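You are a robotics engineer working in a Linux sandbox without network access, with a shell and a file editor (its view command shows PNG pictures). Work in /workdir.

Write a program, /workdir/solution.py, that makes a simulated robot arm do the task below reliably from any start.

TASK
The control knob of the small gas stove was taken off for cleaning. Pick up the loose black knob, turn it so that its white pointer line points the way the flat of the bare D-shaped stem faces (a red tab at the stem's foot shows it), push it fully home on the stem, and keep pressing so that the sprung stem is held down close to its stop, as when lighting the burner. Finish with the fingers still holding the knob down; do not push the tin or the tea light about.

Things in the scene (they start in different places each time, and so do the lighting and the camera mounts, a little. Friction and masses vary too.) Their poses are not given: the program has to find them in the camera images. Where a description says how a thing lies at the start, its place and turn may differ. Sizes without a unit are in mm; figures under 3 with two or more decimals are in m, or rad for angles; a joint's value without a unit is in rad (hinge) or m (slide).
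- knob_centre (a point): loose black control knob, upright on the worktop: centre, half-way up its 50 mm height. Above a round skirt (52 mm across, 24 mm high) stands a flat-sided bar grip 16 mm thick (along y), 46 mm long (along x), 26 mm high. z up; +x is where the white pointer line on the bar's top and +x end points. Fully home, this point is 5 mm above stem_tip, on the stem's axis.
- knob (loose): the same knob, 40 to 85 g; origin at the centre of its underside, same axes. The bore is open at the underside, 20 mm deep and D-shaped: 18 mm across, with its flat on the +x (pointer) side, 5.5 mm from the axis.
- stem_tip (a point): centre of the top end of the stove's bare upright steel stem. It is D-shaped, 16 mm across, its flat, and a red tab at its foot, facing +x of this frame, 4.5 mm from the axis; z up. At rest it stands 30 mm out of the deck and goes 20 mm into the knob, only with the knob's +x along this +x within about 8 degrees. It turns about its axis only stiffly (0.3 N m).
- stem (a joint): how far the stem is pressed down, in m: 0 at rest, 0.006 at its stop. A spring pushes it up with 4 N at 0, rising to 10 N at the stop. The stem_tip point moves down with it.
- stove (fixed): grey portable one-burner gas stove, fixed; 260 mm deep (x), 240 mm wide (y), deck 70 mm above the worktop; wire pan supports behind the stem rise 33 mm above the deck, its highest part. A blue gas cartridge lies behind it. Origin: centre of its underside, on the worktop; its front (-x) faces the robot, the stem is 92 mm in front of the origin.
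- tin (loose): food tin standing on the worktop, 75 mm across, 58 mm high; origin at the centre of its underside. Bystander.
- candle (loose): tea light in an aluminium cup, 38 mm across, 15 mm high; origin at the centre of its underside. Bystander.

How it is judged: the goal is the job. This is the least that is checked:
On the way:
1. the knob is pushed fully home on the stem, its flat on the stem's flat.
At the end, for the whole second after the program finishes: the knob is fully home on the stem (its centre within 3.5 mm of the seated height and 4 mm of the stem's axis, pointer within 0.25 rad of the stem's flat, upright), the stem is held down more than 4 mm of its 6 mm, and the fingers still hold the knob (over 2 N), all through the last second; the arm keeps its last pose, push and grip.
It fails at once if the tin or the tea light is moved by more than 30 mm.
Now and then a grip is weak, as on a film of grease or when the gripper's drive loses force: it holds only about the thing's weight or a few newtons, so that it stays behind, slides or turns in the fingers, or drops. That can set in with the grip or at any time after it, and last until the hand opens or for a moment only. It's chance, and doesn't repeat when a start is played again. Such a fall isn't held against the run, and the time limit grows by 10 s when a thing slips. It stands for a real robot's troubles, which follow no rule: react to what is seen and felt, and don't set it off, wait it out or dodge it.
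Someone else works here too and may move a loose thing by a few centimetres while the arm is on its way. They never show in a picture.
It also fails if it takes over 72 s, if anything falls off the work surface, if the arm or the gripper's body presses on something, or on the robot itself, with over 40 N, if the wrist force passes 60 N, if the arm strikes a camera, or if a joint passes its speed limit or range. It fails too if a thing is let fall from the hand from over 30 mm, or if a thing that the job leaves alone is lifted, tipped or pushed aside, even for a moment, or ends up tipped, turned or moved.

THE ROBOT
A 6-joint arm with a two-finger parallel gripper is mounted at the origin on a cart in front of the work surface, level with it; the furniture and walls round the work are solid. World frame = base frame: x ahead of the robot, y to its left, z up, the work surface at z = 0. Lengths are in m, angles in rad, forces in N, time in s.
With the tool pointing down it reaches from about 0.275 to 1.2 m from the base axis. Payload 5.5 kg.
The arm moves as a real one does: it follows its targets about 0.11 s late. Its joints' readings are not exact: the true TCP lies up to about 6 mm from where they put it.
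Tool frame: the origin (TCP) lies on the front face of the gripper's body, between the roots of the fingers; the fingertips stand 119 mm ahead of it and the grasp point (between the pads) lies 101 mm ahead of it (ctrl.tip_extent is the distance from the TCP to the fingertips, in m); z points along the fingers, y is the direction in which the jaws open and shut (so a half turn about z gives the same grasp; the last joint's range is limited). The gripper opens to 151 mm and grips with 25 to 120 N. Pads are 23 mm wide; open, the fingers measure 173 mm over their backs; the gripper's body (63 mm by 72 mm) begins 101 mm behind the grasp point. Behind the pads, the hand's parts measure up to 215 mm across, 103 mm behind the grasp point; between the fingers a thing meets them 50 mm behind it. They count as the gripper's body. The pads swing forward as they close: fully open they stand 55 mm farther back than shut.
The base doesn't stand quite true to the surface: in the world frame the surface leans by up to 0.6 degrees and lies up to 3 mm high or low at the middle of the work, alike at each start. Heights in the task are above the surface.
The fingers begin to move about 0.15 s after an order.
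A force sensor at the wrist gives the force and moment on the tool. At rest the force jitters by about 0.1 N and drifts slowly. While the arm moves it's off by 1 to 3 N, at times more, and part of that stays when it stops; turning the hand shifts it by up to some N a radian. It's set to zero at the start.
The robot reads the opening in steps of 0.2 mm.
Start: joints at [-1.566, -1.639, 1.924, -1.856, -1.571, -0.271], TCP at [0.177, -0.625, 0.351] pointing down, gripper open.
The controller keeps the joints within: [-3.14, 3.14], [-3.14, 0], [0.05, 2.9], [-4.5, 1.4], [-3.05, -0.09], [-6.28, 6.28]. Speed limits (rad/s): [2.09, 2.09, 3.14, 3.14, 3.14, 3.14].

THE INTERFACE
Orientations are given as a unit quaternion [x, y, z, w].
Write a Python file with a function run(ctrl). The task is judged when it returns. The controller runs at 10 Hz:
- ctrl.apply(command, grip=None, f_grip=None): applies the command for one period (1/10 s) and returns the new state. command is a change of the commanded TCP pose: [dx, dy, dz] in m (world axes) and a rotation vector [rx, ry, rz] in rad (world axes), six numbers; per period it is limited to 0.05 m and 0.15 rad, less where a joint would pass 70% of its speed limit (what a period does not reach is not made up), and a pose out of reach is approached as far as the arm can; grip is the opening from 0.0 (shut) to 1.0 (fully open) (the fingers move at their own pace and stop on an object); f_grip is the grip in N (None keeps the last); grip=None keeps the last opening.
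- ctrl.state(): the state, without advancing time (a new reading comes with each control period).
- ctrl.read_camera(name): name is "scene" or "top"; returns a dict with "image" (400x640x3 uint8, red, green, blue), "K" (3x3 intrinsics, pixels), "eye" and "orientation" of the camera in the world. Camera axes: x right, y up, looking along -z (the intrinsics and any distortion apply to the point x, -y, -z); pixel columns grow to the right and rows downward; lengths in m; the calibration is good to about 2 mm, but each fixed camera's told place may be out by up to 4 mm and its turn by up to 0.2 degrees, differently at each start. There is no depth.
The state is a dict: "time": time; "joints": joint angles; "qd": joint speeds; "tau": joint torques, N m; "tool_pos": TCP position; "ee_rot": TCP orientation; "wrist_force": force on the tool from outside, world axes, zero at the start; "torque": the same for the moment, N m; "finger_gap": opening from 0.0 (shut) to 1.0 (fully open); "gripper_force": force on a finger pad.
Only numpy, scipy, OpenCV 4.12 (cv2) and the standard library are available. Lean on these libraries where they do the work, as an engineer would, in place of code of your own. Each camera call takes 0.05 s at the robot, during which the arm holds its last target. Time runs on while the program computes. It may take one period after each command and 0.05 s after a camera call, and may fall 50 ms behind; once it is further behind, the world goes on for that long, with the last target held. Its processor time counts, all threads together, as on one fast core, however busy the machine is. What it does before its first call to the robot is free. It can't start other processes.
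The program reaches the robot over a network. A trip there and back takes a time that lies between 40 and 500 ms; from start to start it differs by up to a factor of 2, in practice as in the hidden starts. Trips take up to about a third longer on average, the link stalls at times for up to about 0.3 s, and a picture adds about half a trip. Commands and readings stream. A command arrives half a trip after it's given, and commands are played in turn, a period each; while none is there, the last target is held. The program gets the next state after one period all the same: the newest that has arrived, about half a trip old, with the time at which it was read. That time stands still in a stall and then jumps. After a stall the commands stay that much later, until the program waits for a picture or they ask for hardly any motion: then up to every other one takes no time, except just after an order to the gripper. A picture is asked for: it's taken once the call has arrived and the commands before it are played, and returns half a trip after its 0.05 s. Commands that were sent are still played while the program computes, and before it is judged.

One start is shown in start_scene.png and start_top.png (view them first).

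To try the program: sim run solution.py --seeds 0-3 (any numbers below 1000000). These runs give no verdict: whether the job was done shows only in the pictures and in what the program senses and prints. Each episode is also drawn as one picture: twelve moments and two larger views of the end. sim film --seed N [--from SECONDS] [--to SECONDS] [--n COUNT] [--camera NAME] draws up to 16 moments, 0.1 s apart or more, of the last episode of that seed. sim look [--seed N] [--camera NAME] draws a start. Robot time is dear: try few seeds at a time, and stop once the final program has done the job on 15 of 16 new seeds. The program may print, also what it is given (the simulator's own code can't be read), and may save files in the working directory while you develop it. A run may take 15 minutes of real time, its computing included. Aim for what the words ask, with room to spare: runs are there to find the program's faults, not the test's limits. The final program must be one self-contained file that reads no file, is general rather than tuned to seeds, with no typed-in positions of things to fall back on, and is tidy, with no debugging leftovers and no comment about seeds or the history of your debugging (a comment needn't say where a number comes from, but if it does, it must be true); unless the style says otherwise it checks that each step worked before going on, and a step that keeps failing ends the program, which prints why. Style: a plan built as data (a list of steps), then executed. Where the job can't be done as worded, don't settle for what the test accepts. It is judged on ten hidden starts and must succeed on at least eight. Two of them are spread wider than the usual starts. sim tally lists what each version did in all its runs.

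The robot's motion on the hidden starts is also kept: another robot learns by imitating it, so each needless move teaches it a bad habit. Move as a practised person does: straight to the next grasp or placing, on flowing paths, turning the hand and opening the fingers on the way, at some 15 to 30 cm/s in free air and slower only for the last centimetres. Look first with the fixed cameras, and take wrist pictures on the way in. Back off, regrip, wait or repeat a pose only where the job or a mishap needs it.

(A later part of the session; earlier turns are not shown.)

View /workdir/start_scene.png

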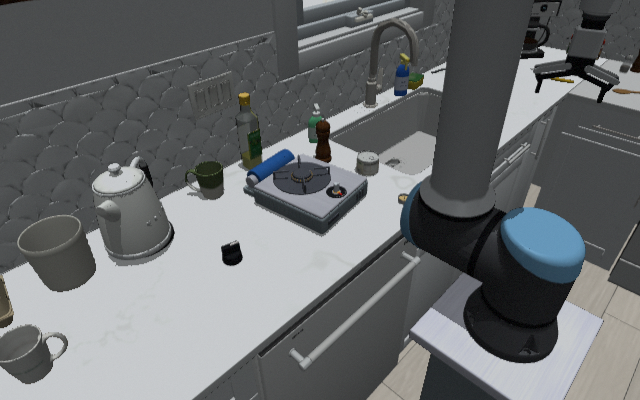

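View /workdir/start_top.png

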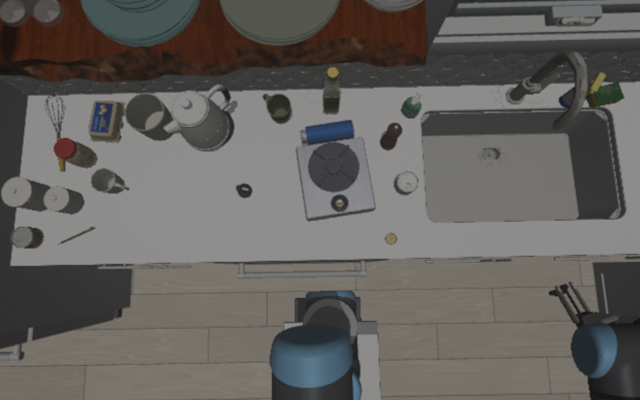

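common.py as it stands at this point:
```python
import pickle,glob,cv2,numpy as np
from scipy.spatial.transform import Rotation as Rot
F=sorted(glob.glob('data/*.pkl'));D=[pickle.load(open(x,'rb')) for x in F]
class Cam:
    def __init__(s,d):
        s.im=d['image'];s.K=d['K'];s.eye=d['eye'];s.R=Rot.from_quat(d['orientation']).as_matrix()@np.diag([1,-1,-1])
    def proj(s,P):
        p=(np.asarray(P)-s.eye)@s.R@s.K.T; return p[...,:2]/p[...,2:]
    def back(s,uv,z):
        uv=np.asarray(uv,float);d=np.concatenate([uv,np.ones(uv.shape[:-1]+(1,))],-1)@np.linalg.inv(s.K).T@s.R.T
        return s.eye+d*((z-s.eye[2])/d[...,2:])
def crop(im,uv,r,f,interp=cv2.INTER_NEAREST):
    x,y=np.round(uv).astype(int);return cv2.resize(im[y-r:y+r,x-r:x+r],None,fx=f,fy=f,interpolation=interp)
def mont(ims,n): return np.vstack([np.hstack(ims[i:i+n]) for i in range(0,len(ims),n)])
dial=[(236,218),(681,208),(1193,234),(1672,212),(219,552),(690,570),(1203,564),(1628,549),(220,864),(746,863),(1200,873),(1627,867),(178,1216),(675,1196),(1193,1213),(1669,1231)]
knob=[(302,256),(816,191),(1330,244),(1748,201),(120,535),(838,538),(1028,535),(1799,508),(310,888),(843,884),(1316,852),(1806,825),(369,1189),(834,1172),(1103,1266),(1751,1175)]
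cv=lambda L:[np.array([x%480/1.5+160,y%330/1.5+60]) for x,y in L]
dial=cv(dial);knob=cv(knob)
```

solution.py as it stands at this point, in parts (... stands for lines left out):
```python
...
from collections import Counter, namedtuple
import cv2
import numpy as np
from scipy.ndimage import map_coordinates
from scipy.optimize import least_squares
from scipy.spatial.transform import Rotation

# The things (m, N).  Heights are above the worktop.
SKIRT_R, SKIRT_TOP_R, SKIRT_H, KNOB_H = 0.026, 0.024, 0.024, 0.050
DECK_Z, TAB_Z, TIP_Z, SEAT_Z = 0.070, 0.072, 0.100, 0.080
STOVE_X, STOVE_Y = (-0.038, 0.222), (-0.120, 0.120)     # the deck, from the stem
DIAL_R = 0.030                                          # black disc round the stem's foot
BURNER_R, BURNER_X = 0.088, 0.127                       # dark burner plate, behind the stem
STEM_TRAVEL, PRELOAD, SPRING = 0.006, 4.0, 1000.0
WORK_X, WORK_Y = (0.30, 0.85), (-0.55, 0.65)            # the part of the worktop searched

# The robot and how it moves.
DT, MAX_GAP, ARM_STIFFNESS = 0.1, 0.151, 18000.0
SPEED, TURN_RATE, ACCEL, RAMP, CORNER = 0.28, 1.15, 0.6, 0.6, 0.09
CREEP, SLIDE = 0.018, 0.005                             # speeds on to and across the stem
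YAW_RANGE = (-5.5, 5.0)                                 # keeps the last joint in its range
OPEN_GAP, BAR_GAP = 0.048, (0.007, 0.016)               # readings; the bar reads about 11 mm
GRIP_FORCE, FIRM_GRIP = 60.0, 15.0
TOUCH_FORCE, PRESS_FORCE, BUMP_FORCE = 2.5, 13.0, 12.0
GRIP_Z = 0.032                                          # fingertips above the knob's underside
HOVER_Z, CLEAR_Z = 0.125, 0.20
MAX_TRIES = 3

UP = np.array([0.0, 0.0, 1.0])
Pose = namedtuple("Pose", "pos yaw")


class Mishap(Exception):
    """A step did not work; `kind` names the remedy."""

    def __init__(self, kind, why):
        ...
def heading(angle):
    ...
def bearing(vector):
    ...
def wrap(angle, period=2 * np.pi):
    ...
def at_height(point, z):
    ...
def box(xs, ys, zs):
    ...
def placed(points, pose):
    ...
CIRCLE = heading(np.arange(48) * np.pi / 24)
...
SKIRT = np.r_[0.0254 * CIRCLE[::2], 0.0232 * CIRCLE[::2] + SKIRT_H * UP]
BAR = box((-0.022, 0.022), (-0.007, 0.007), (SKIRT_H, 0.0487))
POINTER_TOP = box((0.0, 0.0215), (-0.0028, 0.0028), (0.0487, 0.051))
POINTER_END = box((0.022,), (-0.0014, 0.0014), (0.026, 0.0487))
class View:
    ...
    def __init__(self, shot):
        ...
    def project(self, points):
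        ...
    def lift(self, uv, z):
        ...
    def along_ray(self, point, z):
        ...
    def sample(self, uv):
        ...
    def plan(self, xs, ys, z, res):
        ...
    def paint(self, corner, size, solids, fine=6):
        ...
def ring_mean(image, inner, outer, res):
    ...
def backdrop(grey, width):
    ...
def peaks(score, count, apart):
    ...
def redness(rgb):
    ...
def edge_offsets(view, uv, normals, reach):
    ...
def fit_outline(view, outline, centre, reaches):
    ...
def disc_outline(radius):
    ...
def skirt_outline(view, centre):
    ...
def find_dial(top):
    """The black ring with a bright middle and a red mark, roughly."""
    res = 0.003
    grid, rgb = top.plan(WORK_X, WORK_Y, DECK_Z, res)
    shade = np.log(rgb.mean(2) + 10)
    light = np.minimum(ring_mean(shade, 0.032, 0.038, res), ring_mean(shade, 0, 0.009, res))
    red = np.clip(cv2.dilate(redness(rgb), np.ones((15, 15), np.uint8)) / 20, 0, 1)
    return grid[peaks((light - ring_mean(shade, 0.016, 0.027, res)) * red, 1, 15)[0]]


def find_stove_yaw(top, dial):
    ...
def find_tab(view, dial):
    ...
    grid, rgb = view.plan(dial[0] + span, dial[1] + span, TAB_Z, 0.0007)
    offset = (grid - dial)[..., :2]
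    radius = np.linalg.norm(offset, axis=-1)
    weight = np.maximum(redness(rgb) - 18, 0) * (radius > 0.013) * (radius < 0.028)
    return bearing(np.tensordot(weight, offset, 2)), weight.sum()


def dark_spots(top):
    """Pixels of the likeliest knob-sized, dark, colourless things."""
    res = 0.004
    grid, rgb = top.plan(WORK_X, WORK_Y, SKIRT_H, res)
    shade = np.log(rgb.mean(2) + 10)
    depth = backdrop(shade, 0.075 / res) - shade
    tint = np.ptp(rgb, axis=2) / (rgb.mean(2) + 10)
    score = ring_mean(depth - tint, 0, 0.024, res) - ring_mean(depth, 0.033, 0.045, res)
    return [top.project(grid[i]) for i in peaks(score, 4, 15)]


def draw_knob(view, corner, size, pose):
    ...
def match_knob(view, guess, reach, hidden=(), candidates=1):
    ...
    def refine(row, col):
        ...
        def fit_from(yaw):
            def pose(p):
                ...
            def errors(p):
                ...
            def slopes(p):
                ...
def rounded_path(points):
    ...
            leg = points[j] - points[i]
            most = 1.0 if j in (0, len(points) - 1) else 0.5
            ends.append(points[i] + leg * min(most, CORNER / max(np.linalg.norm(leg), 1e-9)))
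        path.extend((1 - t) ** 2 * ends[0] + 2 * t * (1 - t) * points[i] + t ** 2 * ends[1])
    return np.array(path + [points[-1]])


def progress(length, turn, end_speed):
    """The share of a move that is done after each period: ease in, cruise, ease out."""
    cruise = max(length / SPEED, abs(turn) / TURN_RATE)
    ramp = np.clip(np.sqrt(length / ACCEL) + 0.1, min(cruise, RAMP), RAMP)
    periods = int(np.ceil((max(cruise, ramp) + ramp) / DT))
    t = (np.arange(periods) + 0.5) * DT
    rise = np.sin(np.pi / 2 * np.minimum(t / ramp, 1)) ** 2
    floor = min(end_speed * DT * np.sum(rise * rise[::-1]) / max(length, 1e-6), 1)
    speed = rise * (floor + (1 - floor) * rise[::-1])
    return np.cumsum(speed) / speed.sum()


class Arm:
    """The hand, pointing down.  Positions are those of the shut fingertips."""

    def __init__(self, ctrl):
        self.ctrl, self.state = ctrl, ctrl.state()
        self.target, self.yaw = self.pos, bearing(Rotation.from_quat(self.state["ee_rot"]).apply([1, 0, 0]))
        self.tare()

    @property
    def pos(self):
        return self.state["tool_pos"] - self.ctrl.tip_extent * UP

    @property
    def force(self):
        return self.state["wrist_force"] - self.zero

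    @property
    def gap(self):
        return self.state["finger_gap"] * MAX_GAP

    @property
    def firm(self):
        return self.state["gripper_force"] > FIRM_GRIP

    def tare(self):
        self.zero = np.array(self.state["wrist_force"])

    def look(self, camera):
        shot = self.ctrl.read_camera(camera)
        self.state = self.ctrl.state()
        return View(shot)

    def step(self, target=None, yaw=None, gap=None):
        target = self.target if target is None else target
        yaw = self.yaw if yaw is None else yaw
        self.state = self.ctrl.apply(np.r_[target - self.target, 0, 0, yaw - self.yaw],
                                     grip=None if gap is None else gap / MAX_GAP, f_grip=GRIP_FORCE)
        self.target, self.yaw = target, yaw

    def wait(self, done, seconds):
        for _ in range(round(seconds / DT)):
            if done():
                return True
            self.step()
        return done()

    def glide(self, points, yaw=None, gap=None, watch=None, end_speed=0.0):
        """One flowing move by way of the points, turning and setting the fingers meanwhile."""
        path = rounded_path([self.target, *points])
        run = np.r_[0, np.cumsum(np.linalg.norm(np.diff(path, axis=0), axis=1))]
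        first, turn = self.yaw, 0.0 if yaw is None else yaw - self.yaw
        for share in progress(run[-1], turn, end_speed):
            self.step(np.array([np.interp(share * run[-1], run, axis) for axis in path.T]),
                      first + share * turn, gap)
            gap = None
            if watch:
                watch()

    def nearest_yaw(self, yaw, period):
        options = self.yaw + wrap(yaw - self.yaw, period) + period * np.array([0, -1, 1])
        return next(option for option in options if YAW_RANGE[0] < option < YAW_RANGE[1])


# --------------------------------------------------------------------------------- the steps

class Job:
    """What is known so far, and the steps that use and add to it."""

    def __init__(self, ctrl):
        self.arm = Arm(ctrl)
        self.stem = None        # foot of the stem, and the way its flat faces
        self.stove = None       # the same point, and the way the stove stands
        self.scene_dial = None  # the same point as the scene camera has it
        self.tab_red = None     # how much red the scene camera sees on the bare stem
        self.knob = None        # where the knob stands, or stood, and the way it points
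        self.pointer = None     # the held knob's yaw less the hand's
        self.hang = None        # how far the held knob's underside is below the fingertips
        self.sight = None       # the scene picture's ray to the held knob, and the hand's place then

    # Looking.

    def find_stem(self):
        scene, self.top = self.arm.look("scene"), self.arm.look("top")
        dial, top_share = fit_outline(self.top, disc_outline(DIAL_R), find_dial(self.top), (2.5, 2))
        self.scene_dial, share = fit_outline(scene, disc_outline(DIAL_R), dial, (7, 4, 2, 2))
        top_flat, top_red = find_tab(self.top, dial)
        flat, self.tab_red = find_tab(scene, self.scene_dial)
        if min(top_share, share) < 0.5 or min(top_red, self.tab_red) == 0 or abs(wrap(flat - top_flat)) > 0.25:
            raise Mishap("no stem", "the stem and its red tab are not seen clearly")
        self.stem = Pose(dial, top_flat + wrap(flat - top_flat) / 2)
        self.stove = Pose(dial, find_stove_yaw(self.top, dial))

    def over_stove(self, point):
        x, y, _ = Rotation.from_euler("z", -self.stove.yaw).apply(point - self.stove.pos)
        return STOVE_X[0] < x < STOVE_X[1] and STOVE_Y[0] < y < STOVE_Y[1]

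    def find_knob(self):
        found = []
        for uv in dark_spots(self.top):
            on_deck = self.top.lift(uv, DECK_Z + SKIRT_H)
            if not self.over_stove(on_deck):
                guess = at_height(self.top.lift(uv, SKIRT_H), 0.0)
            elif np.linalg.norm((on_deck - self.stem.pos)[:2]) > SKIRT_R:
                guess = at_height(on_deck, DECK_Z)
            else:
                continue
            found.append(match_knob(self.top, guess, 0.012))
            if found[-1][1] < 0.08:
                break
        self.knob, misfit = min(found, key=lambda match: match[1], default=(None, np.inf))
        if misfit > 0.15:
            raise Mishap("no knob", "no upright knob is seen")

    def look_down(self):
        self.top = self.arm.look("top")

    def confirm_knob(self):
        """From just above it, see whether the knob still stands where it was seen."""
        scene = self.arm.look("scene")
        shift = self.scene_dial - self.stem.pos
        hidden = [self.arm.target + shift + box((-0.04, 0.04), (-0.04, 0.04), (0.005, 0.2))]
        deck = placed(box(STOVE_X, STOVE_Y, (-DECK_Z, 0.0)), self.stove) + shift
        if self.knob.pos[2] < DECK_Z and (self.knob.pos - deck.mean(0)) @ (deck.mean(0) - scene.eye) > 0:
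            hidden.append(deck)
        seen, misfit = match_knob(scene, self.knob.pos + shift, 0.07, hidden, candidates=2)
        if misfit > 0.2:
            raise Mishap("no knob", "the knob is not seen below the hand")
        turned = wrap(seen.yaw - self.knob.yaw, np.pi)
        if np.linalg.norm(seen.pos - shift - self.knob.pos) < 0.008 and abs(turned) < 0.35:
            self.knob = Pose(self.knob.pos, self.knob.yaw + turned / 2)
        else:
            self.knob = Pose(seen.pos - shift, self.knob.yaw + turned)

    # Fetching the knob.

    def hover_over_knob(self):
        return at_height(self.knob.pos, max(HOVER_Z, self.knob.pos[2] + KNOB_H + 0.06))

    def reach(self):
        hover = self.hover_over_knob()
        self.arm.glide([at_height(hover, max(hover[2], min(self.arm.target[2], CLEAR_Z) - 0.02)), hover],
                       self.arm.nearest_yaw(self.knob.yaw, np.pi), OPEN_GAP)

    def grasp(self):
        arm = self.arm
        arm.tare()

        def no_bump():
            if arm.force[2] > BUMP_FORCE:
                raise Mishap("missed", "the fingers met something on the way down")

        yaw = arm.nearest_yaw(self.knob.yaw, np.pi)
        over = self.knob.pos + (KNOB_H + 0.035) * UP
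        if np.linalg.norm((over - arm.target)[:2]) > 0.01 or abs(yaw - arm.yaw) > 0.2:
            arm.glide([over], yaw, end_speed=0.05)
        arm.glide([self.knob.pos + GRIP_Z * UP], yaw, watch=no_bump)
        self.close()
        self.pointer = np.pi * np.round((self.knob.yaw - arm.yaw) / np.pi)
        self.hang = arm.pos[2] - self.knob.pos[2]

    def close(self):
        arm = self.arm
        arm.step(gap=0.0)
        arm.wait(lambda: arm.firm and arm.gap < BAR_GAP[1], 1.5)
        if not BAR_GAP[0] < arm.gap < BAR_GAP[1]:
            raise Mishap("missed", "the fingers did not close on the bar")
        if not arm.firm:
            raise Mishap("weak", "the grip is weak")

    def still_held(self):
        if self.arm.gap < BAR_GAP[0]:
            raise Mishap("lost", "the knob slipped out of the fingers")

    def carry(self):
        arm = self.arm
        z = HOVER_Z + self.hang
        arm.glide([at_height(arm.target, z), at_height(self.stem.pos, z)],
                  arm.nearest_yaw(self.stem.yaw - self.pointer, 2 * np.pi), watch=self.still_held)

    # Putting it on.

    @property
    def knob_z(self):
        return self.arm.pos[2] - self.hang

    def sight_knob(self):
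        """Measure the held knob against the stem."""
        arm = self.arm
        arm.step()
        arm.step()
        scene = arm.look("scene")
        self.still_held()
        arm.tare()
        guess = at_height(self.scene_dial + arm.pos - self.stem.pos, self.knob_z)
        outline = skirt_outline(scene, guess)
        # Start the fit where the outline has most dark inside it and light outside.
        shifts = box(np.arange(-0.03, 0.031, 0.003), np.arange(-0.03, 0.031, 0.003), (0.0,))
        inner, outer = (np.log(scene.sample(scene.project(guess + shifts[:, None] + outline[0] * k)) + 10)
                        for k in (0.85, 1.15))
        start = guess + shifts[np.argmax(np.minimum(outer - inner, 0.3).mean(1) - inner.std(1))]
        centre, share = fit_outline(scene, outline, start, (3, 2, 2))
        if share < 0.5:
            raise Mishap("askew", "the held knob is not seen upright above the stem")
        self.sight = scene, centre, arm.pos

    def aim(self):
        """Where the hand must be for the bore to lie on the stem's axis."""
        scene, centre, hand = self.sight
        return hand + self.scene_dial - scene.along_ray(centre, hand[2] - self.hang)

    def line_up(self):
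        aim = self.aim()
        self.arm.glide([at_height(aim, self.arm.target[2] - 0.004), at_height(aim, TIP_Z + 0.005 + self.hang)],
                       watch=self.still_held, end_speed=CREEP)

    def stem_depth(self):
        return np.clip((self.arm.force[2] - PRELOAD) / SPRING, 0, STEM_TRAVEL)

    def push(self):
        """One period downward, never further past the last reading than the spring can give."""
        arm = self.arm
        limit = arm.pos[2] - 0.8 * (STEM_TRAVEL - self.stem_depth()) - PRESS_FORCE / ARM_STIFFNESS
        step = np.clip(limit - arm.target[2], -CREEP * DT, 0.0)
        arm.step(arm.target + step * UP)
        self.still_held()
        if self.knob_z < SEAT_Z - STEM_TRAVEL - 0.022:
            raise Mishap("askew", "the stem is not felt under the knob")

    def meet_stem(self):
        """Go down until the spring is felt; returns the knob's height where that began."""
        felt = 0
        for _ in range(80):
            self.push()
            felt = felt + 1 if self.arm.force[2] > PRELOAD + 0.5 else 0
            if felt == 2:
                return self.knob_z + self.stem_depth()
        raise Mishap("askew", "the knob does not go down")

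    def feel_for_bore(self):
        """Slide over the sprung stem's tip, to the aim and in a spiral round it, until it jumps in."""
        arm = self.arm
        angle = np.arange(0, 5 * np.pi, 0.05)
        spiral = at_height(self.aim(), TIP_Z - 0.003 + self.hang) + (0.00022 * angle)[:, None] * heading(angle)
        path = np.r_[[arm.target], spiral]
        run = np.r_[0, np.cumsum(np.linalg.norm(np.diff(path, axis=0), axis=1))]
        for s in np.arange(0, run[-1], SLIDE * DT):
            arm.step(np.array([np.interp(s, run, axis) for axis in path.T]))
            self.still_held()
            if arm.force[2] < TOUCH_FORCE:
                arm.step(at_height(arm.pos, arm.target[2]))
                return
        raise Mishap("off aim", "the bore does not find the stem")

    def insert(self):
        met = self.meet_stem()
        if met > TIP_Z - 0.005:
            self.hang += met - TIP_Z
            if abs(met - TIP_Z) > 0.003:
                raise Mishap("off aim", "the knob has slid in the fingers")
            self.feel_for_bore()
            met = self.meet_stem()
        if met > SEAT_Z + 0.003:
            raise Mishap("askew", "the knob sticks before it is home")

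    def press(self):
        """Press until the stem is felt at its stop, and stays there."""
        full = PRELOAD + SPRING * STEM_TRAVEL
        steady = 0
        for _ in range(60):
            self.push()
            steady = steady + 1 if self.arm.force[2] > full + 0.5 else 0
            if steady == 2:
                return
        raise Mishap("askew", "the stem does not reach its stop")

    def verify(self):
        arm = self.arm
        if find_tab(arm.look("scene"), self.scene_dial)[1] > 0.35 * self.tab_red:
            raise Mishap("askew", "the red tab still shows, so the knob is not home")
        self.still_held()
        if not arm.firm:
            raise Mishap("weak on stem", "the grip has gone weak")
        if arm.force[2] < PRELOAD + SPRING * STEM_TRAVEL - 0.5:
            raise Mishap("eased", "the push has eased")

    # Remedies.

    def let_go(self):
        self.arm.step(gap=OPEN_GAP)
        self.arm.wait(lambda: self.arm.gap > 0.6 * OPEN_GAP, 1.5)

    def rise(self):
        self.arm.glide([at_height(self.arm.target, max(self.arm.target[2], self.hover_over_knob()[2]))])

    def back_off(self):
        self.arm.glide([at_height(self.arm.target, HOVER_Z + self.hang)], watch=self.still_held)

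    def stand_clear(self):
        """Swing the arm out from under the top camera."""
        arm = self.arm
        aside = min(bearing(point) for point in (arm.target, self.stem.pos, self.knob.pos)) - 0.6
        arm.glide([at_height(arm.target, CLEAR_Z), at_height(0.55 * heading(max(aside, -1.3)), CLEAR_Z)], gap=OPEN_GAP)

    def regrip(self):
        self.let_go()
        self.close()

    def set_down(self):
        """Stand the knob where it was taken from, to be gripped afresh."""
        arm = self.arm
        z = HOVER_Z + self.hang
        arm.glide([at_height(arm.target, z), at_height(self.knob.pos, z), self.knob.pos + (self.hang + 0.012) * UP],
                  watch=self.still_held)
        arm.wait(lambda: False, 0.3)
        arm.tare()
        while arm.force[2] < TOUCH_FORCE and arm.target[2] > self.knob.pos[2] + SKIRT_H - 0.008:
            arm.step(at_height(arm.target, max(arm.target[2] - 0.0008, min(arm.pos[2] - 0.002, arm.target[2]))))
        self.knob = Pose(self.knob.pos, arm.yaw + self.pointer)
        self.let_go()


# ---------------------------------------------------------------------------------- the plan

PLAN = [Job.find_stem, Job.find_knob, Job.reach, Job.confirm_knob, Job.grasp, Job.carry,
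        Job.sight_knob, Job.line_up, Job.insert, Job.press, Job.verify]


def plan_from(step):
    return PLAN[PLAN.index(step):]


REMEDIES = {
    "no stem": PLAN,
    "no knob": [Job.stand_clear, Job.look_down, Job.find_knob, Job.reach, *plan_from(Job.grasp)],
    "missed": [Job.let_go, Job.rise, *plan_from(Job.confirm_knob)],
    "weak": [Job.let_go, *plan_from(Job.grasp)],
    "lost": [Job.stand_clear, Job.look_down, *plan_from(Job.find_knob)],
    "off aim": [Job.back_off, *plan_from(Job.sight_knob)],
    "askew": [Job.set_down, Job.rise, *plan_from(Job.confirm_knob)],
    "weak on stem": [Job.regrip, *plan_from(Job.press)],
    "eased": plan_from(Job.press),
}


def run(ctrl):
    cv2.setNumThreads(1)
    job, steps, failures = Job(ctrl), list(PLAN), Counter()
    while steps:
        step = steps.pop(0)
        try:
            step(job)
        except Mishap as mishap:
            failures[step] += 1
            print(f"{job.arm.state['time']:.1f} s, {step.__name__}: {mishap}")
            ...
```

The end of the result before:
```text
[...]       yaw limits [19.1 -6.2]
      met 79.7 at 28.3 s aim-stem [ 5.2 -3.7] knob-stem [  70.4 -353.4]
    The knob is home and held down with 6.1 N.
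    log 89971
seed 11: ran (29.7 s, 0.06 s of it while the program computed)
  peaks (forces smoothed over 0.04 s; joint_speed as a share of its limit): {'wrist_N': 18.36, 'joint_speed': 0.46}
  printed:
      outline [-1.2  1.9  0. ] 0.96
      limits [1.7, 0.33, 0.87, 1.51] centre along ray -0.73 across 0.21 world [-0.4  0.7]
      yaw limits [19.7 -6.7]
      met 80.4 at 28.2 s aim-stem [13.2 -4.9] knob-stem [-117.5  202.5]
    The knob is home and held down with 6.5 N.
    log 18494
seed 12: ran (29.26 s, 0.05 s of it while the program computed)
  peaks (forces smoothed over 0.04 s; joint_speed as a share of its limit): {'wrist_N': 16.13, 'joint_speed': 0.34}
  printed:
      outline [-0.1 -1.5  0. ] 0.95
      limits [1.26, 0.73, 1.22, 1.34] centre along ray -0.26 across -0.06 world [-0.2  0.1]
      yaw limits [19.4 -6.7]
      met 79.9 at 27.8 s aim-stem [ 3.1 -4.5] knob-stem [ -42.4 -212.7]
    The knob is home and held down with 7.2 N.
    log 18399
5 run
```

```bash
cd /workdir; cat > g.py <<'E'
import pickle,sys,numpy as np
from scipy.spatial.transform import Rotation as R
np.set_printoptions(precision=2,suppress=True,linewidth=220)
for k in sys.argv[1:]:
    rows,pics=pickle.load(open('logs/%s.pkl'%k,'rb'))
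    i=next(i for i,r in enumerate(rows) if r[3]['gripper_force']>15)
    print(k,[ '%.2f|%.1f|%.1f'%(r[3]['tool_pos'][2]*1e3-118.7,r[3]['wrist_force'][2],r[3]['finger_gap']*151) for r in rows[i-3:i+5]])
E
python3 g.py 83020 94429 28095 82437 61014 15245 87161 89971 18494 18399; python3 - <<'E'
import pickle,numpy as np
from scipy.spatial.transform import Rotation as R
rows,pics=pickle.load(open('logs/18399.pkl','rb'))
for r in rows[-75:-10:2]:
    s=r[3];x=R.from_quat(s['ee_rot']).apply([1,0,0]);print('%.1f %.3f'%(np.degrees(np.arctan2(x[1],x[0])),s['torque'][2]),s['wrist_force'].round(1))
E
```

```text
83020 ['32.05|-0.2|48.1', '31.98|0.1|37.6', '32.02|0.2|23.1', '32.66|4.2|12.0', '32.65|7.9|12.0', '32.65|7.9|12.0', '32.71|2.9|12.0', '33.78|-1.2|12.0']
94429 ['31.99|-0.1|47.4', '31.99|-0.2|32.4', '32.04|-0.0|16.3', '32.68|8.6|11.9', '32.68|8.5|11.9', '32.68|8.4|11.9', '32.69|7.9|11.9', '32.82|-0.9|11.9']
28095 ['32.05|0.1|48.1', '31.99|0.0|37.6', '32.03|0.0|23.1', '32.66|6.6|11.9', '32.65|10.0|11.9', '32.65|9.9|11.9', '32.65|9.7|11.9', '32.68|5.4|11.9']
82437 ['32.06|-0.5|48.1', '31.98|-0.2|40.4', '31.99|-0.3|28.4', '32.65|5.9|12.0', '32.63|9.1|12.0', '32.64|9.0|12.0', '32.68|4.2|12.0', '33.26|-1.9|11.9']
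61014 ['32.15|-0.1|48.1', '31.98|-0.1|44.2', '31.99|-0.0|32.4', '32.21|20.1|13.1', '32.61|10.2|12.0', '32.61|10.2|12.0', '32.63|8.2|12.0', '32.89|-0.9|11.9']
15245 ['32.02|-0.0|48.1', '31.98|0.2|36.4', '32.00|0.2|20.3', '32.67|9.7|11.9', '32.66|10.7|11.9', '32.66|10.7|11.9', '32.73|2.7|11.9', '33.85|-1.3|11.9']
87161 ['32.32|-0.2|48.1', '31.98|0.0|46.5', '31.98|0.0|31.1', '32.01|22.9|15.2', '32.63|8.9|12.0', '32.65|7.4|12.0', '32.81|-1.2|11.9', '35.38|-1.9|11.9']
89971 ['33.32|-0.6|48.1', '33.32|-0.6|48.1', '32.01|0.1|25.6', '32.44|30.0|12.3', '32.65|10.7|12.0', '32.65|10.6|12.0', '32.66|9.4|12.0', '32.67|7.1|12.0']
18494 ['32.08|0.0|48.1', '31.99|0.1|40.4', '32.03|0.5|25.6', '32.58|12.9|11.9', '32.67|12.0|11.9', '32.66|12.0|11.9', '32.70|6.9|11.9', '33.26|-1.5|11.7']
18399 ['32.12|-0.2|48.1', '31.99|-0.0|41.7', '32.02|0.2|25.6', '32.65|7.1|11.9', '32.64|10.5|11.9', '32.64|10.3|11.9', '32.66|7.7|11.9', '32.90|-1.4|11.9']
-15.6 -0.018 [ 0.3 -0.6 -0.3]
-13.1 -0.015 [ 0.6 -0.3 -0.5]
-11.8 -0.022 [ 0.3 -0.8 -0.5]
-10.6 -0.025 [ 0.4 -0.3 -0.5]
-9.5 -0.002 [-0.1 -0.2 -0.3]
-8.2 -0.039 [ 0.2 -0.3 -0.1]
-7.0 -0.028 [ 0.  -0.6 -0.8]
-5.8 -0.024 [-0.5 -0.7 -0.8]
-4.7 -0.019 [-0.2 -0.1 -0.3]
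-3.4 -0.042 [-0.8 -0.1 -0.5]
-2.2 -0.006 [-1.2 -0.4 -0.1]
-1.0 -0.052 [-1.3 -0.3 -0.7]
0.2 -0.031 [-1.6 -0.4 -0.8]
1.3 -0.048 [-1.8 -0.  -0.3]
2.5 -0.056 [-2.6 -0.1 -0.2]
-3.2 -0.037 [-0.2 -1.   0.2]
-5.3 -0.036 [-0.1 -0.5 -0.7]
-8.0 -0.029 [ 0.8 -1.5 -0.6]
-10.4 -0.021 [ 0.3 -0.5 -0.7]
-11.6 -0.027 [-0.  -0.4 -0.4]
-12.9 -0.010 [ 0.2 -0.7 -0.2]
-14.1 -0.019 [ 0.2 -0.2 -0.4]
-15.2 -0.022 [ 0.5 -0.4 -0.1]
-16.4 -0.015 [ 0.1 -0.1 -0.9]
-17.6 -0.027 [ 0.1 -0.3 -0.6]
-18.8 -0.024 [ 0.4 -0.7 -0.6]
-20.1 -0.016 [ 0.  -0.4 -0.1]
-21.3 -0.001 [ 0.1 -0.5 -0.9]
-22.4 -0.006 [ 0.  -0.1 -0.4]
-23.6 -0.019 [ 0.4 -0.7 -0.2]
-24.8 -0.017 [-0.4 -0.2 -0.6]
-26.0 -0.013 [ 0.3 -0.5 -0.2]
-20.9 0.003 [0.7 0.3 0.1]
```

```bash
cd /workdir; python3 - <<'E'
import pickle,numpy as np
for k,t in (('83020',3.1),('94429',4.5),('87161',2.9),('00933',3.3)):
    rows,pics=pickle.load(open('logs/%s.pkl'%k,'rb'))
    T=[r[3]['time'] for r in rows];P=np.array([r[3]['tool_pos'] for r in rows])
    p=np.array([np.interp(t,T,P[:,i]) for i in range(3)])-[0,0,.101];h=P[pics[2][3]+1];kn=np.r_[h[:2],.025]
    print(k,(p-kn).round(3),np.linalg.norm(p-kn).round(3),'pic at',pics[2][2]['time'])
E
```

```text
83020 [-0.046 -0.034  0.174] 0.183 pic at 3.7667
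94429 [-0.076 -0.21   0.183] 0.289 pic at 5.7417
87161 [-0.041 -0.034  0.174] 0.182 pic at 3.5083
00933 [-0.036 -0.046  0.174] 0.183 pic at 3.95
```

```bash
cd /workdir; for s in $(seq 100 179); do sim look --seed $s --camera top >/dev/null; done; cat > scan.py <<'E'
from common import *
from solution import *
np.set_printoptions(precision=0,suppress=True,linewidth=200)
base=D[0]['top'][0];out=[]
for s in range(100,180):
    im=cv2.imread('pics/look_%d.png'%s)[...,::-1]
    j=Job.__new__(Job);j.top=t=View(dict(base,image=im))
    dial,sh=fit_outline(t,disc_outline(DIAL_R),find_dial(t),(2.5,2));j.stem=Pose(dial,find_tab(t,dial)[0]);j.stove=Pose(dial,find_stove_yaw(t,dial))
    try:j.find_knob()
    except Mishap as m:print(s,m);continue
    loc=Rotation.from_euler('z',-j.stove.yaw).apply(j.knob.pos-dial)
    out.append([s,*dial[:2]*1e3,np.degrees(j.stove.yaw),np.degrees(j.stem.yaw)%360,*j.knob.pos[:2]*1e3,*loc[:2]*1e3,sh*100,1e3*match_knob(t,j.knob.pos,.005)[1]])
out=np.array(out);print(out.min(0));print(out.max(0));print(out[(out[:,5]<480)&(out[:,6]<-200)]);print(out[np.argsort(abs(out[:,8]))[:5]]);print(out[np.argsort(-out[:,10])[:5]]);print(out[np.argsort(-out[:,5])[:5]])
E
OMP_NUM_THREADS=1 python3 scan.py; sim tally | tail -5
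```

```text
version 3, dev.py: 2 runs, on seeds 0-1; peak wrist force 46 N, highest fall 0 mm, largest shift of a thing to be left alone 0 mm
version 4, dev.py: 6 runs, on seeds 2-7; peak wrist force 22 N, highest fall 0 mm, largest shift of a thing to be left alone 0 mm
version 5, dev.py: 1 runs, on seeds 3; peak wrist force 14 N, highest fall 0 mm, largest shift of a thing to be left alone 0 mm
version 6, dev.py: 5 runs, on seeds 8-12; peak wrist force 18 N, highest fall 0 mm, largest shift of a thing to be left alone 0 mm
The program as it stands hasn't run.
[ WARN:0@0.492] global loadsave.cpp:275 findDecoder imread_('pics/look_100.png'): can't open/read file: check file path/integrity
Traceback (most recent call last):
  File "/workdir/scan.py", line 6, in <module>
    im=cv2.imread('pics/look_%d.png'%s)[...,::-1]
       ~~~~~~~~~~~~~~~~~~~~~~~~~~~~~~~~^^^^^^^^^^
TypeError: 'NoneType' object is not subscriptable
```

```bash
cd /workdir; ls -t pics | head -5; ls pics | wc -l; ls pics/look* | sort -V | tr '\n' ' '
```

```text
look_82.png
look_81.png
look_80.png
look_79.png
look_78.png
96
pics/look_1.png pics/look_2.png pics/look_3.png pics/look_4.png pics/look_5.png pics/look_6.png pics/look_7.png pics/look_8.png pics/look_9.png pics/look_10.png pics/look_11.png pics/look_12.png pics/look_13.png pics/look_14.png pics/look_15.png pics/look_16.png pics/look_17.png pics/look_18.png pics/look_19.png pics/look_20.png pics/look_21.png pics/look_22.png pics/look_23.png pics/look_24.png pics/look_25.png pics/look_26.png pics/look_27.png pics/look_28.png pics/look_29.png pics/look_30.png pics/look_31.png pics/look_32.png pics/look_33.png pics/look_34.png pics/look_35.png pics/look_36.png pics/look_37.png pics/look_38.png pics/look_39.png pics/look_40.png pics/look_41.png pics/look_42.png pics/look_43.png pics/look_44.png pics/look_45.png pics/look_46.png pics/look_47.png pics/look_48.png pics/look_49.png pics/look_50.png pics/look_51.png pics/look_52.png pics/look_53.png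 pics/look_54.png pics/look_55.png pics/look_56.png pics/look_57.png pics/look_58.png pics/look_59.png pics/look_60.png pics/look_61.png pics/look_62.png pics/look_63.png pics/look_64.png pics/look_65.png pics/look_66.png pics/look_67.png pics/look_68.png pics/look_69.png pics/look_70.png pics/look_71.png pics/look_72.png pics/look_73.png pics/look_74.png pics/look_75.png pics/look_76.png pics/look_77.png pics/look_78.png pics/look_79.png pics/look_80.png pics/look_81.png pics/look_82.png
```

```bash
cd /workdir; sed -i "s/look_%d.png'%s/look_%d.png'%(s-97)/" scan.py; OMP_NUM_THREADS=1 python3 scan.py
```

```text
[ 100.  398. -121.  -14.  139.  350. -385. -204. -477.   81.   19.]
[179. 556. 231.  12. 215. 677. 486. 234. 553. 100.  69.]
[[ 103.  414.  -72.    7.  213.  357. -311.  -88. -230.   90.   57.]
 [ 108.  518.   50.   -6.  156.  461. -235.  -25. -290.   85.   44.]
 [ 109.  460.   58.   -6.  181.  370. -385.  -39. -450.   94.   36.]
 [ 118.  441.   52.   -1.  153.  377. -359.  -57. -413.   92.   50.]
 [ 123.  434.   17.  -10.  148.  441. -208.   48. -220.   85.   33.]
 [ 129.  502.   20.    7.  207.  408. -226. -125. -232.   88.   41.]
 [ 131.  542.   41.  -12.  140.  433. -218.  -55. -276.   88.   46.]
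 [ 134.  505.  109.    6.  172.  412. -280. -133. -377.   94.   29.]
 [ 138.  458.   21.   10.  215.  464. -245.  -40. -264.   85.   29.]
 [ 140.  441.  102.   -9.  179.  383. -274.    1. -381.   92.   28.]
 [ 149.  426.  -23.    4.  180.  434. -299.   -9. -276.   85.   49.]
 [ 157.  472.  197.   -9.  160.  432. -280.   35. -477.   92.   49.]
 [ 158.  517.   96.    0.  197.  401. -239. -116. -335.   85.   31.]
 [ 165.  479.  134.   10.  213.  468. -297.  -82. -423.   90.   25.]
 [ 171.  505.  116.   -6.  196.  437. -262.  -31. -383.   88.   26.]
 [ 174.  440.  145.   -3.  150.  376. -261.  -43. -409.   83.   29.]
 [ 176.  554. -121.    8.  211.  379. -210. -186.  -62.   88.   38.]]
[[ 176.  554. -121.    8.  211.  379. -210. -186.  -62.   88.   38.]
 [ 177.  513.  -39.    0.  202.  374. -165. -140. -125.   83.   30.]
 [ 107.  433.    0.    6.  185.  452. -172.    0. -174.   90.   37.]
 [ 175.  400.   22.  -11.  143.  572. -190.  210. -174.   90.   38.]
 [ 120.  482.   41.    3.  189.  545. -135.   54. -179.   92.   35.]]
[[ 136.  512.   55.   -6.  197.  643. -228.  161. -268.   88.   69.]
 [ 117.  452.   80.   -6.  175.  461. -193.   38. -271.   92.   68.]
 [ 162.  398.  -11.    6.  150.  603.  283.  234.  271.   90.   64.]
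 [ 101.  499.   46.    0.  166.  433.  486.  -66.  439.   85.   61.]
 [ 146.  511.  123.   -4.  203.  406.  313. -116.  183.   83.   59.]]
[[ 126.  497.  119.   12.  167.  677. -132.  125. -284.   92.   40.]
 [ 133.  478.   95.    2.  187.  652. -147.  164. -250.   88.   28.]
 [ 136.  512.   55.   -6.  197.  643. -228.  161. -268.   88.   69.]
 [ 168.  412.   33.    6.  192.  625. -244.  185. -296.   92.   24.]
 [ 127.  479.  -50.    9.  176.  610. -245.   99. -213.   88.   33.]]
```

```bash
cd /workdir; python3 - <<'E'
s=open('solution.py').read()
def rep(a,b):
    global s
    assert s.count(a)==1,a
    s=s.replace(a,b)
def between(a,b,new):
    global s
    i=s.index(a);j=s.index(b,i);s=s[:i]+new+s[j:]
rep('''DECK_Z, TAB_Z, TIP_Z, SEAT_Z = 0.070, 0.072, 0.100, 0.080
''','''DECK_Z, DIAL_Z, TAB_Z = 0.070, 0.0703, 0.072
TIP_Z, LEDGE_Z, SEAT_Z = 0.100, 0.097, 0.080            # knob's underside: on the tip, in the bore's wider mouth, home
''')
rep('''HOVER_Z, CLEAR_Z = 0.125, 0.20
''','''GRIP_GIVE = 0.00065                                     # the closing pads push the hand up this much
HOVER_Z, CREEP_Z, CLEAR_Z = 0.125, 0.116, 0.20
HAND_OFFSET, SHOULDER_REACH = 0.174, 0.265              # from the base axis, across the arm's plane
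''')
rep("top.plan(WORK_X, WORK_Y, DECK_Z, res)","top.plan(WORK_X, WORK_Y, DIAL_Z, res)")
rep("peaks(score, 4, 15)","peaks(score, 6, 15)")
between('    def confirm_knob','    def close(self)','''    def behind_arm(self):
        """Whether the upper arm will hide the knob from the scene camera once the hand is there."""
        (x0, y0, _), (x1, y1, _) = self.scene_eye, self.knob.pos
        return abs(x0 * y1 - x1 * y0) / np.hypot(x1 - x0, y1 - y0) < SHOULDER_REACH and y1 < 0

    def confirm_knob(self):
        """From close by, see whether the knob still stands where it was seen."""
        if self.behind_arm():
            view, shift, hidden = self.arm.look("top"), np.zeros(3), []
        else:
            view, shift = self.arm.look("scene"), self.scene_dial - self.stem.pos
            hidden = [self.arm.target + shift + box((-0.04, 0.04), (-0.04, 0.04), (0.005, 0.2))]
            stove = placed(box(STOVE_X, STOVE_Y, (-DECK_Z, 0.0)), self.stove) + shift
            if self.knob.pos[2] < DECK_Z and (self.knob.pos - stove.mean(0)) @ (stove.mean(0) - view.eye) > 0:
                hidden.append(stove)
        seen, misfit = match_knob(view, self.knob.pos + shift, 0.07, hidden, candidates=2)
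        if misfit > MAX_MISFIT:
            raise Mishap("no knob", "the knob is not seen near its place")
        turned = wrap(seen.yaw - self.knob.yaw, np.pi)
        if np.linalg.norm(seen.pos - shift - self.knob.pos) < 0.008 and abs(turned) < 0.35:
            self.knob = Pose(self.knob.pos, self.knob.yaw + turned / 2)
        else:
            self.knob = Pose(seen.pos - shift, self.knob.yaw + turned)

    # Fetching the knob.

    def reach(self):
        """Go to just above the knob, stopping a little short if the top camera has to see it."""
        arm, knob = self.arm, self.knob.pos
        hover = at_height(knob, max(HOVER_Z, knob[2] + KNOB_H + 0.06))
        if self.behind_arm():
            hover += 0.08 * heading(bearing(knob) - np.arccos(-HAND_OFFSET / np.hypot(*knob[:2])))
        if np.linalg.norm((hover - arm.target)[:2]) < 0.1:
            via = at_height(arm.target, hover[2])
        else:
            via = at_height(hover, max(hover[2], min(arm.target[2], CLEAR_Z) - 0.02))
        arm.glide([via, hover], arm.nearest_yaw(self.knob.yaw, np.pi), OPEN_GAP)

    def grasp(self):
        arm = self.arm
        arm.tare()

        def no_bump():
            if arm.force[2] > BUMP_FORCE:
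                raise Mishap("bumped", "the fingers met something on the way down")

        yaw = arm.nearest_yaw(self.knob.yaw, np.pi)
        if abs(yaw - arm.yaw) > 0.5:
            arm.glide([at_height(self.knob.pos, arm.target[2])], yaw)
        arm.glide([at_height(self.knob.pos, arm.target[2] - 0.01), self.knob.pos + GRIP_Z * UP], yaw, watch=no_bump)
        self.pointer = np.pi * np.round((self.knob.yaw - arm.yaw) / np.pi)
        self.close()

''')
between('    def close(self)','    def carry(self)','''    def close(self):
        arm = self.arm
        arm.step(gap=0.0)
        arm.wait(lambda: arm.firm and arm.gap < BAR_GAP[1], 1.2)
        self.hang = GRIP_Z + GRIP_GIVE
        if not BAR_GAP[0] < arm.gap < BAR_GAP[1]:
            raise Mishap("missed", "the fingers did not close on the bar")
        if not arm.firm:
            raise Mishap("missed", "the grip is weak")

    def still_held(self):
        if self.arm.gap > BAR_GAP[0]:
            return
        if np.linalg.norm((self.arm.pos - self.knob.pos)[:2]) < 0.03:
            raise Mishap("missed", "the knob stayed behind")
        if np.linalg.norm((self.arm.pos - self.stem.pos)[:2]) < 0.03 and self.sight:
            raise Mishap("lost at stem", "the knob slipped out over the stem")
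        raise Mishap("no knob", "the knob slipped out on the way")

''')
rep('''        arm = self.arm
        z = HOVER_Z + self.hang
        arm.glide([at_height(arm.target, z), at_height(self.stem.pos, z)],''','''        arm, self.sight = self.arm, None
        z = HOVER_Z + self.hang
        arm.glide([at_height(arm.target, z), at_height(self.stem.pos, z)],''')
between('    def line_up','    def stem_depth','''    def line_up(self):
        aim = self.aim()
        self.arm.glide([at_height(aim, self.arm.target[2]), at_height(aim, CREEP_Z + self.hang)],
                       watch=self.still_held, end_speed=CREEP)

''')
rep('''        limit = arm.pos[2] - 0.8 * (STEM_TRAVEL - self.stem_depth()) - PRESS_FORCE / ARM_STIFFNESS
''','''        reached = min(arm.pos[2], CREEP_Z + self.hang)
        limit = reached - 0.8 * (STEM_TRAVEL - self.stem_depth()) - PRESS_FORCE / ARM_STIFFNESS
''')
between('    def feel_for_bore','    def press(self)','''    def feel_for_bore(self):
        """Slide over the sprung stem, to the aim and in a spiral round it, until it jumps in."""
        arm = self.arm
        angle = np.arange(0, 4.5 * np.pi, 0.05)
        spiral = at_height(self.aim(), LEDGE_Z - 0.002 + self.hang) + (0.00025 * angle)[:, None] * heading(angle)
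        path = np.r_[[arm.target], spiral]
        run = path_length(path)
        for s in np.arange(0, run[-1], SLIDE * DT):
            arm.step(point_along(path, run, s))
            self.still_held()
            if arm.force[2] < TOUCH_FORCE:
                arm.step(at_height(arm.pos, arm.target[2]))
                return
            if np.linalg.norm(arm.force[:2]) > 2 * BUMP_FORCE:
                break
        raise Mishap("off aim", "the bore does not find the stem")

    def insert(self):
        met = self.meet_stem()
        if met > TIP_Z + 0.001:
            self.hang += met - TIP_Z
            raise Mishap("hangs low", "the knob has slid down in the fingers")
        if met > LEDGE_Z - 0.003:
            self.hang += np.clip(met - LEDGE_Z, -0.002, 0.002)
            self.feel_for_bore()
            met = self.meet_stem()
        if met > SEAT_Z + 0.003:
            raise Mishap("stuck", "the stem is felt before the knob should be home")

''')
between('    def verify','    # Remedies','''    def see_home(self):
        if collar_shown(self.arm.look("scene"), self.scene_dial) > 0.1 * self.bare_collar:
            held = self.arm.gap > BAR_GAP[0] and self.arm.gap < BAR_GAP[1]
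            raise Mishap("askew" if held else "no knob", "the stem's foot still shows, so the knob is not home")

    def feel_hold(self):
        arm = self.arm
        self.still_held()
        if not arm.firm:
            raise Mishap("weak on stem", "the grip has gone weak")
        if arm.force[2] < PRELOAD + SPRING * STEM_TRAVEL - 0.5:
            raise Mishap("eased", "the push has eased")

''')
between('    def rise(self)','    def stand_clear','''    def back_off(self):
        self.arm.glide([at_height(self.arm.target, HOVER_Z + self.hang)], watch=self.still_held)

    def hop(self):
        """Lift the knob just off the stem's tip and bring it over the new aim."""
        z = TIP_Z + 0.004 + self.hang
        self.arm.glide([at_height(self.arm.target, z), at_height(self.aim(), z)], watch=self.still_held)
        self.arm.wait(lambda: self.arm.force[2] < TOUCH_FORCE, 1.0)

''')
between('    def regrip','    def set_down','''    def retake(self):
        """With open fingers, grip the knob afresh where it sits on the stem."""
        self.arm.glide([at_height(self.arm.target, SEAT_Z + GRIP_Z)])
        try:
            self.close()
        except Mishap as mishap:
            raise Mishap("lost at stem", str(mishap)) from None

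''')
between('PLAN = [Job','def run','''PLAN = [Job.find_stem, Job.find_knob, Job.reach, Job.confirm_knob, Job.grasp, Job.carry,
        Job.sight_knob, Job.line_up, Job.insert, Job.press, Job.see_home, Job.feel_hold]


def plan_from(step):
    return PLAN[PLAN.index(step):]


# The steps that replace the rest of the plan after each kind of mishap.
REMEDIES = {
    "no stem": PLAN,
    "no knob": [Job.stand_clear, Job.look_down, Job.find_knob, Job.reach, *plan_from(Job.grasp)],
    "bumped": plan_from(Job.reach),
    "missed": [Job.let_go, *plan_from(Job.reach)],
    "askew": [Job.set_down, Job.let_go, *plan_from(Job.reach)],
    "hangs low": [Job.hop, *plan_from(Job.insert)],
    "off aim": [Job.back_off, *plan_from(Job.sight_knob)],
    "stuck": [Job.press, Job.see_home, Job.let_go, Job.retake, *plan_from(Job.press)],
    "lost at stem": [Job.let_go, Job.see_home, Job.retake, *plan_from(Job.press)],
    "weak on stem": [Job.let_go, Job.retake, *plan_from(Job.press)],
    "eased": [Job.press, Job.feel_hold],
}


''')
rep('''arm.yaw + self.pointer)
        self.let_go()
''','''arm.yaw + self.pointer)
''')
rep('''def progress(''','''def path_length(path):
    return np.r_[0, np.cumsum(np.linalg.norm(np.diff(path, axis=0), axis=1))]


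def point_along(path, run, distance):
    return np.array([np.interp(distance, run, axis) for axis in path.T])


def progress(''')
rep('''        run = np.r_[0, np.cumsum(np.linalg.norm(np.diff(path, axis=0), axis=1))]
        first''','''        run = path_length(path)
        first''')
rep('''            self.step(np.array([np.interp(share * run[-1], run, axis) for axis in path.T]),
                      first + share * turn, gap)''','''            self.step(point_along(path, run, share * run[-1]), first + share * turn, gap)''')
rep('''def dark_spots''','''def collar_shown(view, dial):
    """How much of the brass collar at the stem's foot is seen, in light or in shadow."""
    span = np.array([-0.012, 0.012])
    grid, rgb = view.plan(dial[0] + span, dial[1] + span, TAB_Z, 0.0007)
    red, green, blue = np.moveaxis(rgb, 2, 0)
    brass = (np.minimum(red, green) - blue - 4) / (green + 10)
    return np.sum(np.clip(brass - 0.08, 0, 0.2) * (np.linalg.norm((grid - dial)[..., :2], axis=-1) < 0.012))


def dark_spots''')
rep("flat, self.tab_red = find_tab(scene, self.scene_dial)","flat, red = find_tab(scene, self.scene_dial)")
rep("min(top_red, self.tab_red)","min(top_red, red)")
rep('''find_stove_yaw(self.top, dial))
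''','''find_stove_yaw(self.top, dial))
        self.scene_eye, self.bare_collar = scene.eye, collar_shown(scene, self.scene_dial)
''')
rep('''        self.tab_red = None     # how much red the scene camera sees on the bare stem
''','''        self.scene_eye = None
        self.top = None         # the latest picture from above
        self.bare_collar = None  # how much of its collar the bare stem shows
''')
rep("if misfit > 0.15:","if misfit > MAX_MISFIT:")
rep("MAX_TRIES = 3\n","MAX_TRIES = 3\nMAX_MISFIT = 0.16                                       # of the drawn knob against a picture\n")
open('solution.py','w').write(s)
E
cat > col.py <<'E'

def ladder(s):
    arm=s.arm;out=[]
    for z in (.100,.094,.091,.087,.083,.080):
        while arm.target[2]-s.hang>z+1e-4 and arm.force[2]<4: arm.step(at_height(arm.target,max(z+s.hang,arm.target[2]-.0012)))
        arm.step();arm.step();v=arm.look('scene');out.append('%.0f:%.2f'%(s.knob_z*1e3,collar_shown(v,s.scene_dial)/s.bare_collar))
    print('  collar',round(s.bare_collar,1),'tab %.0f'%(np.degrees(s.stem.yaw)%360),out,'behind',s.behind_arm())
PLAN.insert(PLAN.index(Job.insert),ladder)
E
cat solution.py spy.py col.py logwrap.py > dev.py; sim run dev.py --seeds 109,118,140,176 | grep -v drawn;  sed 's/< SHOULDER_REACH and/< 1 and/' dev.py > dev2.py; sim run dev2.py --seeds 2,9 | grep -v drawn
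```

```text
seed 109: ran (17.04 s, 0.06 s of it while the program computed)
  peaks (forces smoothed over 0.04 s; joint_speed as a share of its limit): {'wrist_N': 15.07, 'joint_speed': 0.28}
  printed:
      match [ 424.  -386.8    0. ] 194 0.036
      match [ 423.1 -387.2    0. ] 194 0.033
      outline [-2.1  4.9  0. ] 0.93
      collar 48.2 tab 183 ['100:0.57', '94:0.64', '91:0.53', '87:0.00', '83:0.00', '80:0.00'] behind True
      met 80.2 at 14.8 s aim-stem [2.1 4.1] knob-stem [ -71.3 -445.8]
    The knob is home and held down with 14.0 N.
    log 70993
seed 118: ran (17.95 s, 0.06 s of it while the program computed)
  peaks (forces smoothed over 0.04 s; joint_speed as a share of its limit): {'wrist_N': 15.53, 'joint_speed': 0.29}; upsets: ['knob was moved 15 mm at 2.1 s']
  printed:
      match [ 414.5 -375.3    0. ] 96 0.031
      match [ 400.  -368.3    0. ] 96 0.036
      outline [-1.8  3.2 -0. ] 0.96
      collar 48.8 tab 157 ['100:0.31', '94:0.38', '91:0.35', '87:0.00', '83:0.00', '80:0.00'] behind True
      met 80.7 at 15.5 s aim-stem [-1.2 -0.2] knob-stem [ -65.5 -415.2]
    The knob is home and held down with 12.5 N.
    log 52886
seed 140: ran (17.53 s)
  peaks (forces smoothed over 0.04 s; joint_speed as a share of its limit): {'wrist_N': 16.04, 'joint_speed': 0.39}; upsets: ['knob was moved 17 mm at 2.2 s']
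  printed:
      match [ 409.2 -294.1    0. ] 242 0.023
      match [ 405.6 -277.1    0. ] 240 0.027
      outline [-1.6  1.3 -0. ] 0.95
      collar 24.1 tab 181 ['100:1.08', '94:0.89', '91:0.56', '87:0.00', '83:0.00', '80:0.00'] behind True
      met 80.8 at 15.1 s aim-stem [ 7.6 -1.3] knob-stem [ -49.8 -361.9]
    The knob is home and held down with 13.1 N.
    log 00702
seed 176: ran (19.5 s, 0.05 s of it while the program computed)
  peaks (forces smoothed over 0.04 s; joint_speed as a share of its limit): {'wrist_N': 17.74, 'joint_speed': 0.32}
  printed:
      match [ 394.5 -195.5    0. ] 236 0.025
      match [ 393.7 -196.4    0. ] 234 0.029
      outline [-4.7  4.4 -0. ] 0.88
      collar 46.3 tab 213 ['101:0.42', '101:0.43', '101:0.44', '101:0.39', '101:0.42', '101:0.46'] behind True
      met 100.9 at 11.3 s aim-stem [ 4.7 -1.4] knob-stem [-177.7  -90.6]
      met 81.6 at 16.8 s aim-stem [2.6 1.1] knob-stem [-177.7  -90.6]
    The knob is home and held down with 12.9 N.
    log 25319
4 run
seed 2: ran (17.9 s, 0.06 s of it while the program computed)
  peaks (forces smoothed over 0.04 s; joint_speed as a share of its limit): {'wrist_N': 13.09, 'joint_speed': 0.21}; upsets: ['knob was moved 19 mm at 2.9 s']
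  printed:
      match [ 650.8 -276.2    0. ] 167 0.045
      match [ 667.5 -285.1    0. ] 169 0.044
      outline [ 0.3  1.7 -0. ] 0.91
      collar 61.3 tab 176 ['100:0.68', '94:0.70', '91:0.71', '87:0.06', '83:0.00', '80:0.00'] behind True
      met 79.3 at 15.6 s aim-stem [-0.3 -1.7] knob-stem [ 113.3 -434. ]
    The knob is home and held down with 13.5 N.
    log 83020
seed 9: ran (17.92 s, 0.06 s of it while the program computed)
  peaks (forces smoothed over 0.04 s; joint_speed as a share of its limit): {'wrist_N': 15.38, 'joint_speed': 0.44}; upsets: ['knob was moved 22 mm at 3.2 s']
  printed:
      match [ 583.1 -117.2    0. ] 299 0.025
      match [ 563.8 -129.8    0. ] 303 0.135
      outline [-3.   1.9  0. ] 1.00
      collar 52.2 tab 203 ['100:0.78', '94:0.89', '91:0.66', '87:0.43', '83:0.00', '80:0.00'] behind True
      met 79.9 at 15.5 s aim-stem [-0.  -1.9] knob-stem [  18.7 -192.7]
    The knob is home and held down with 13.1 N.
    log 00933
2 run
```

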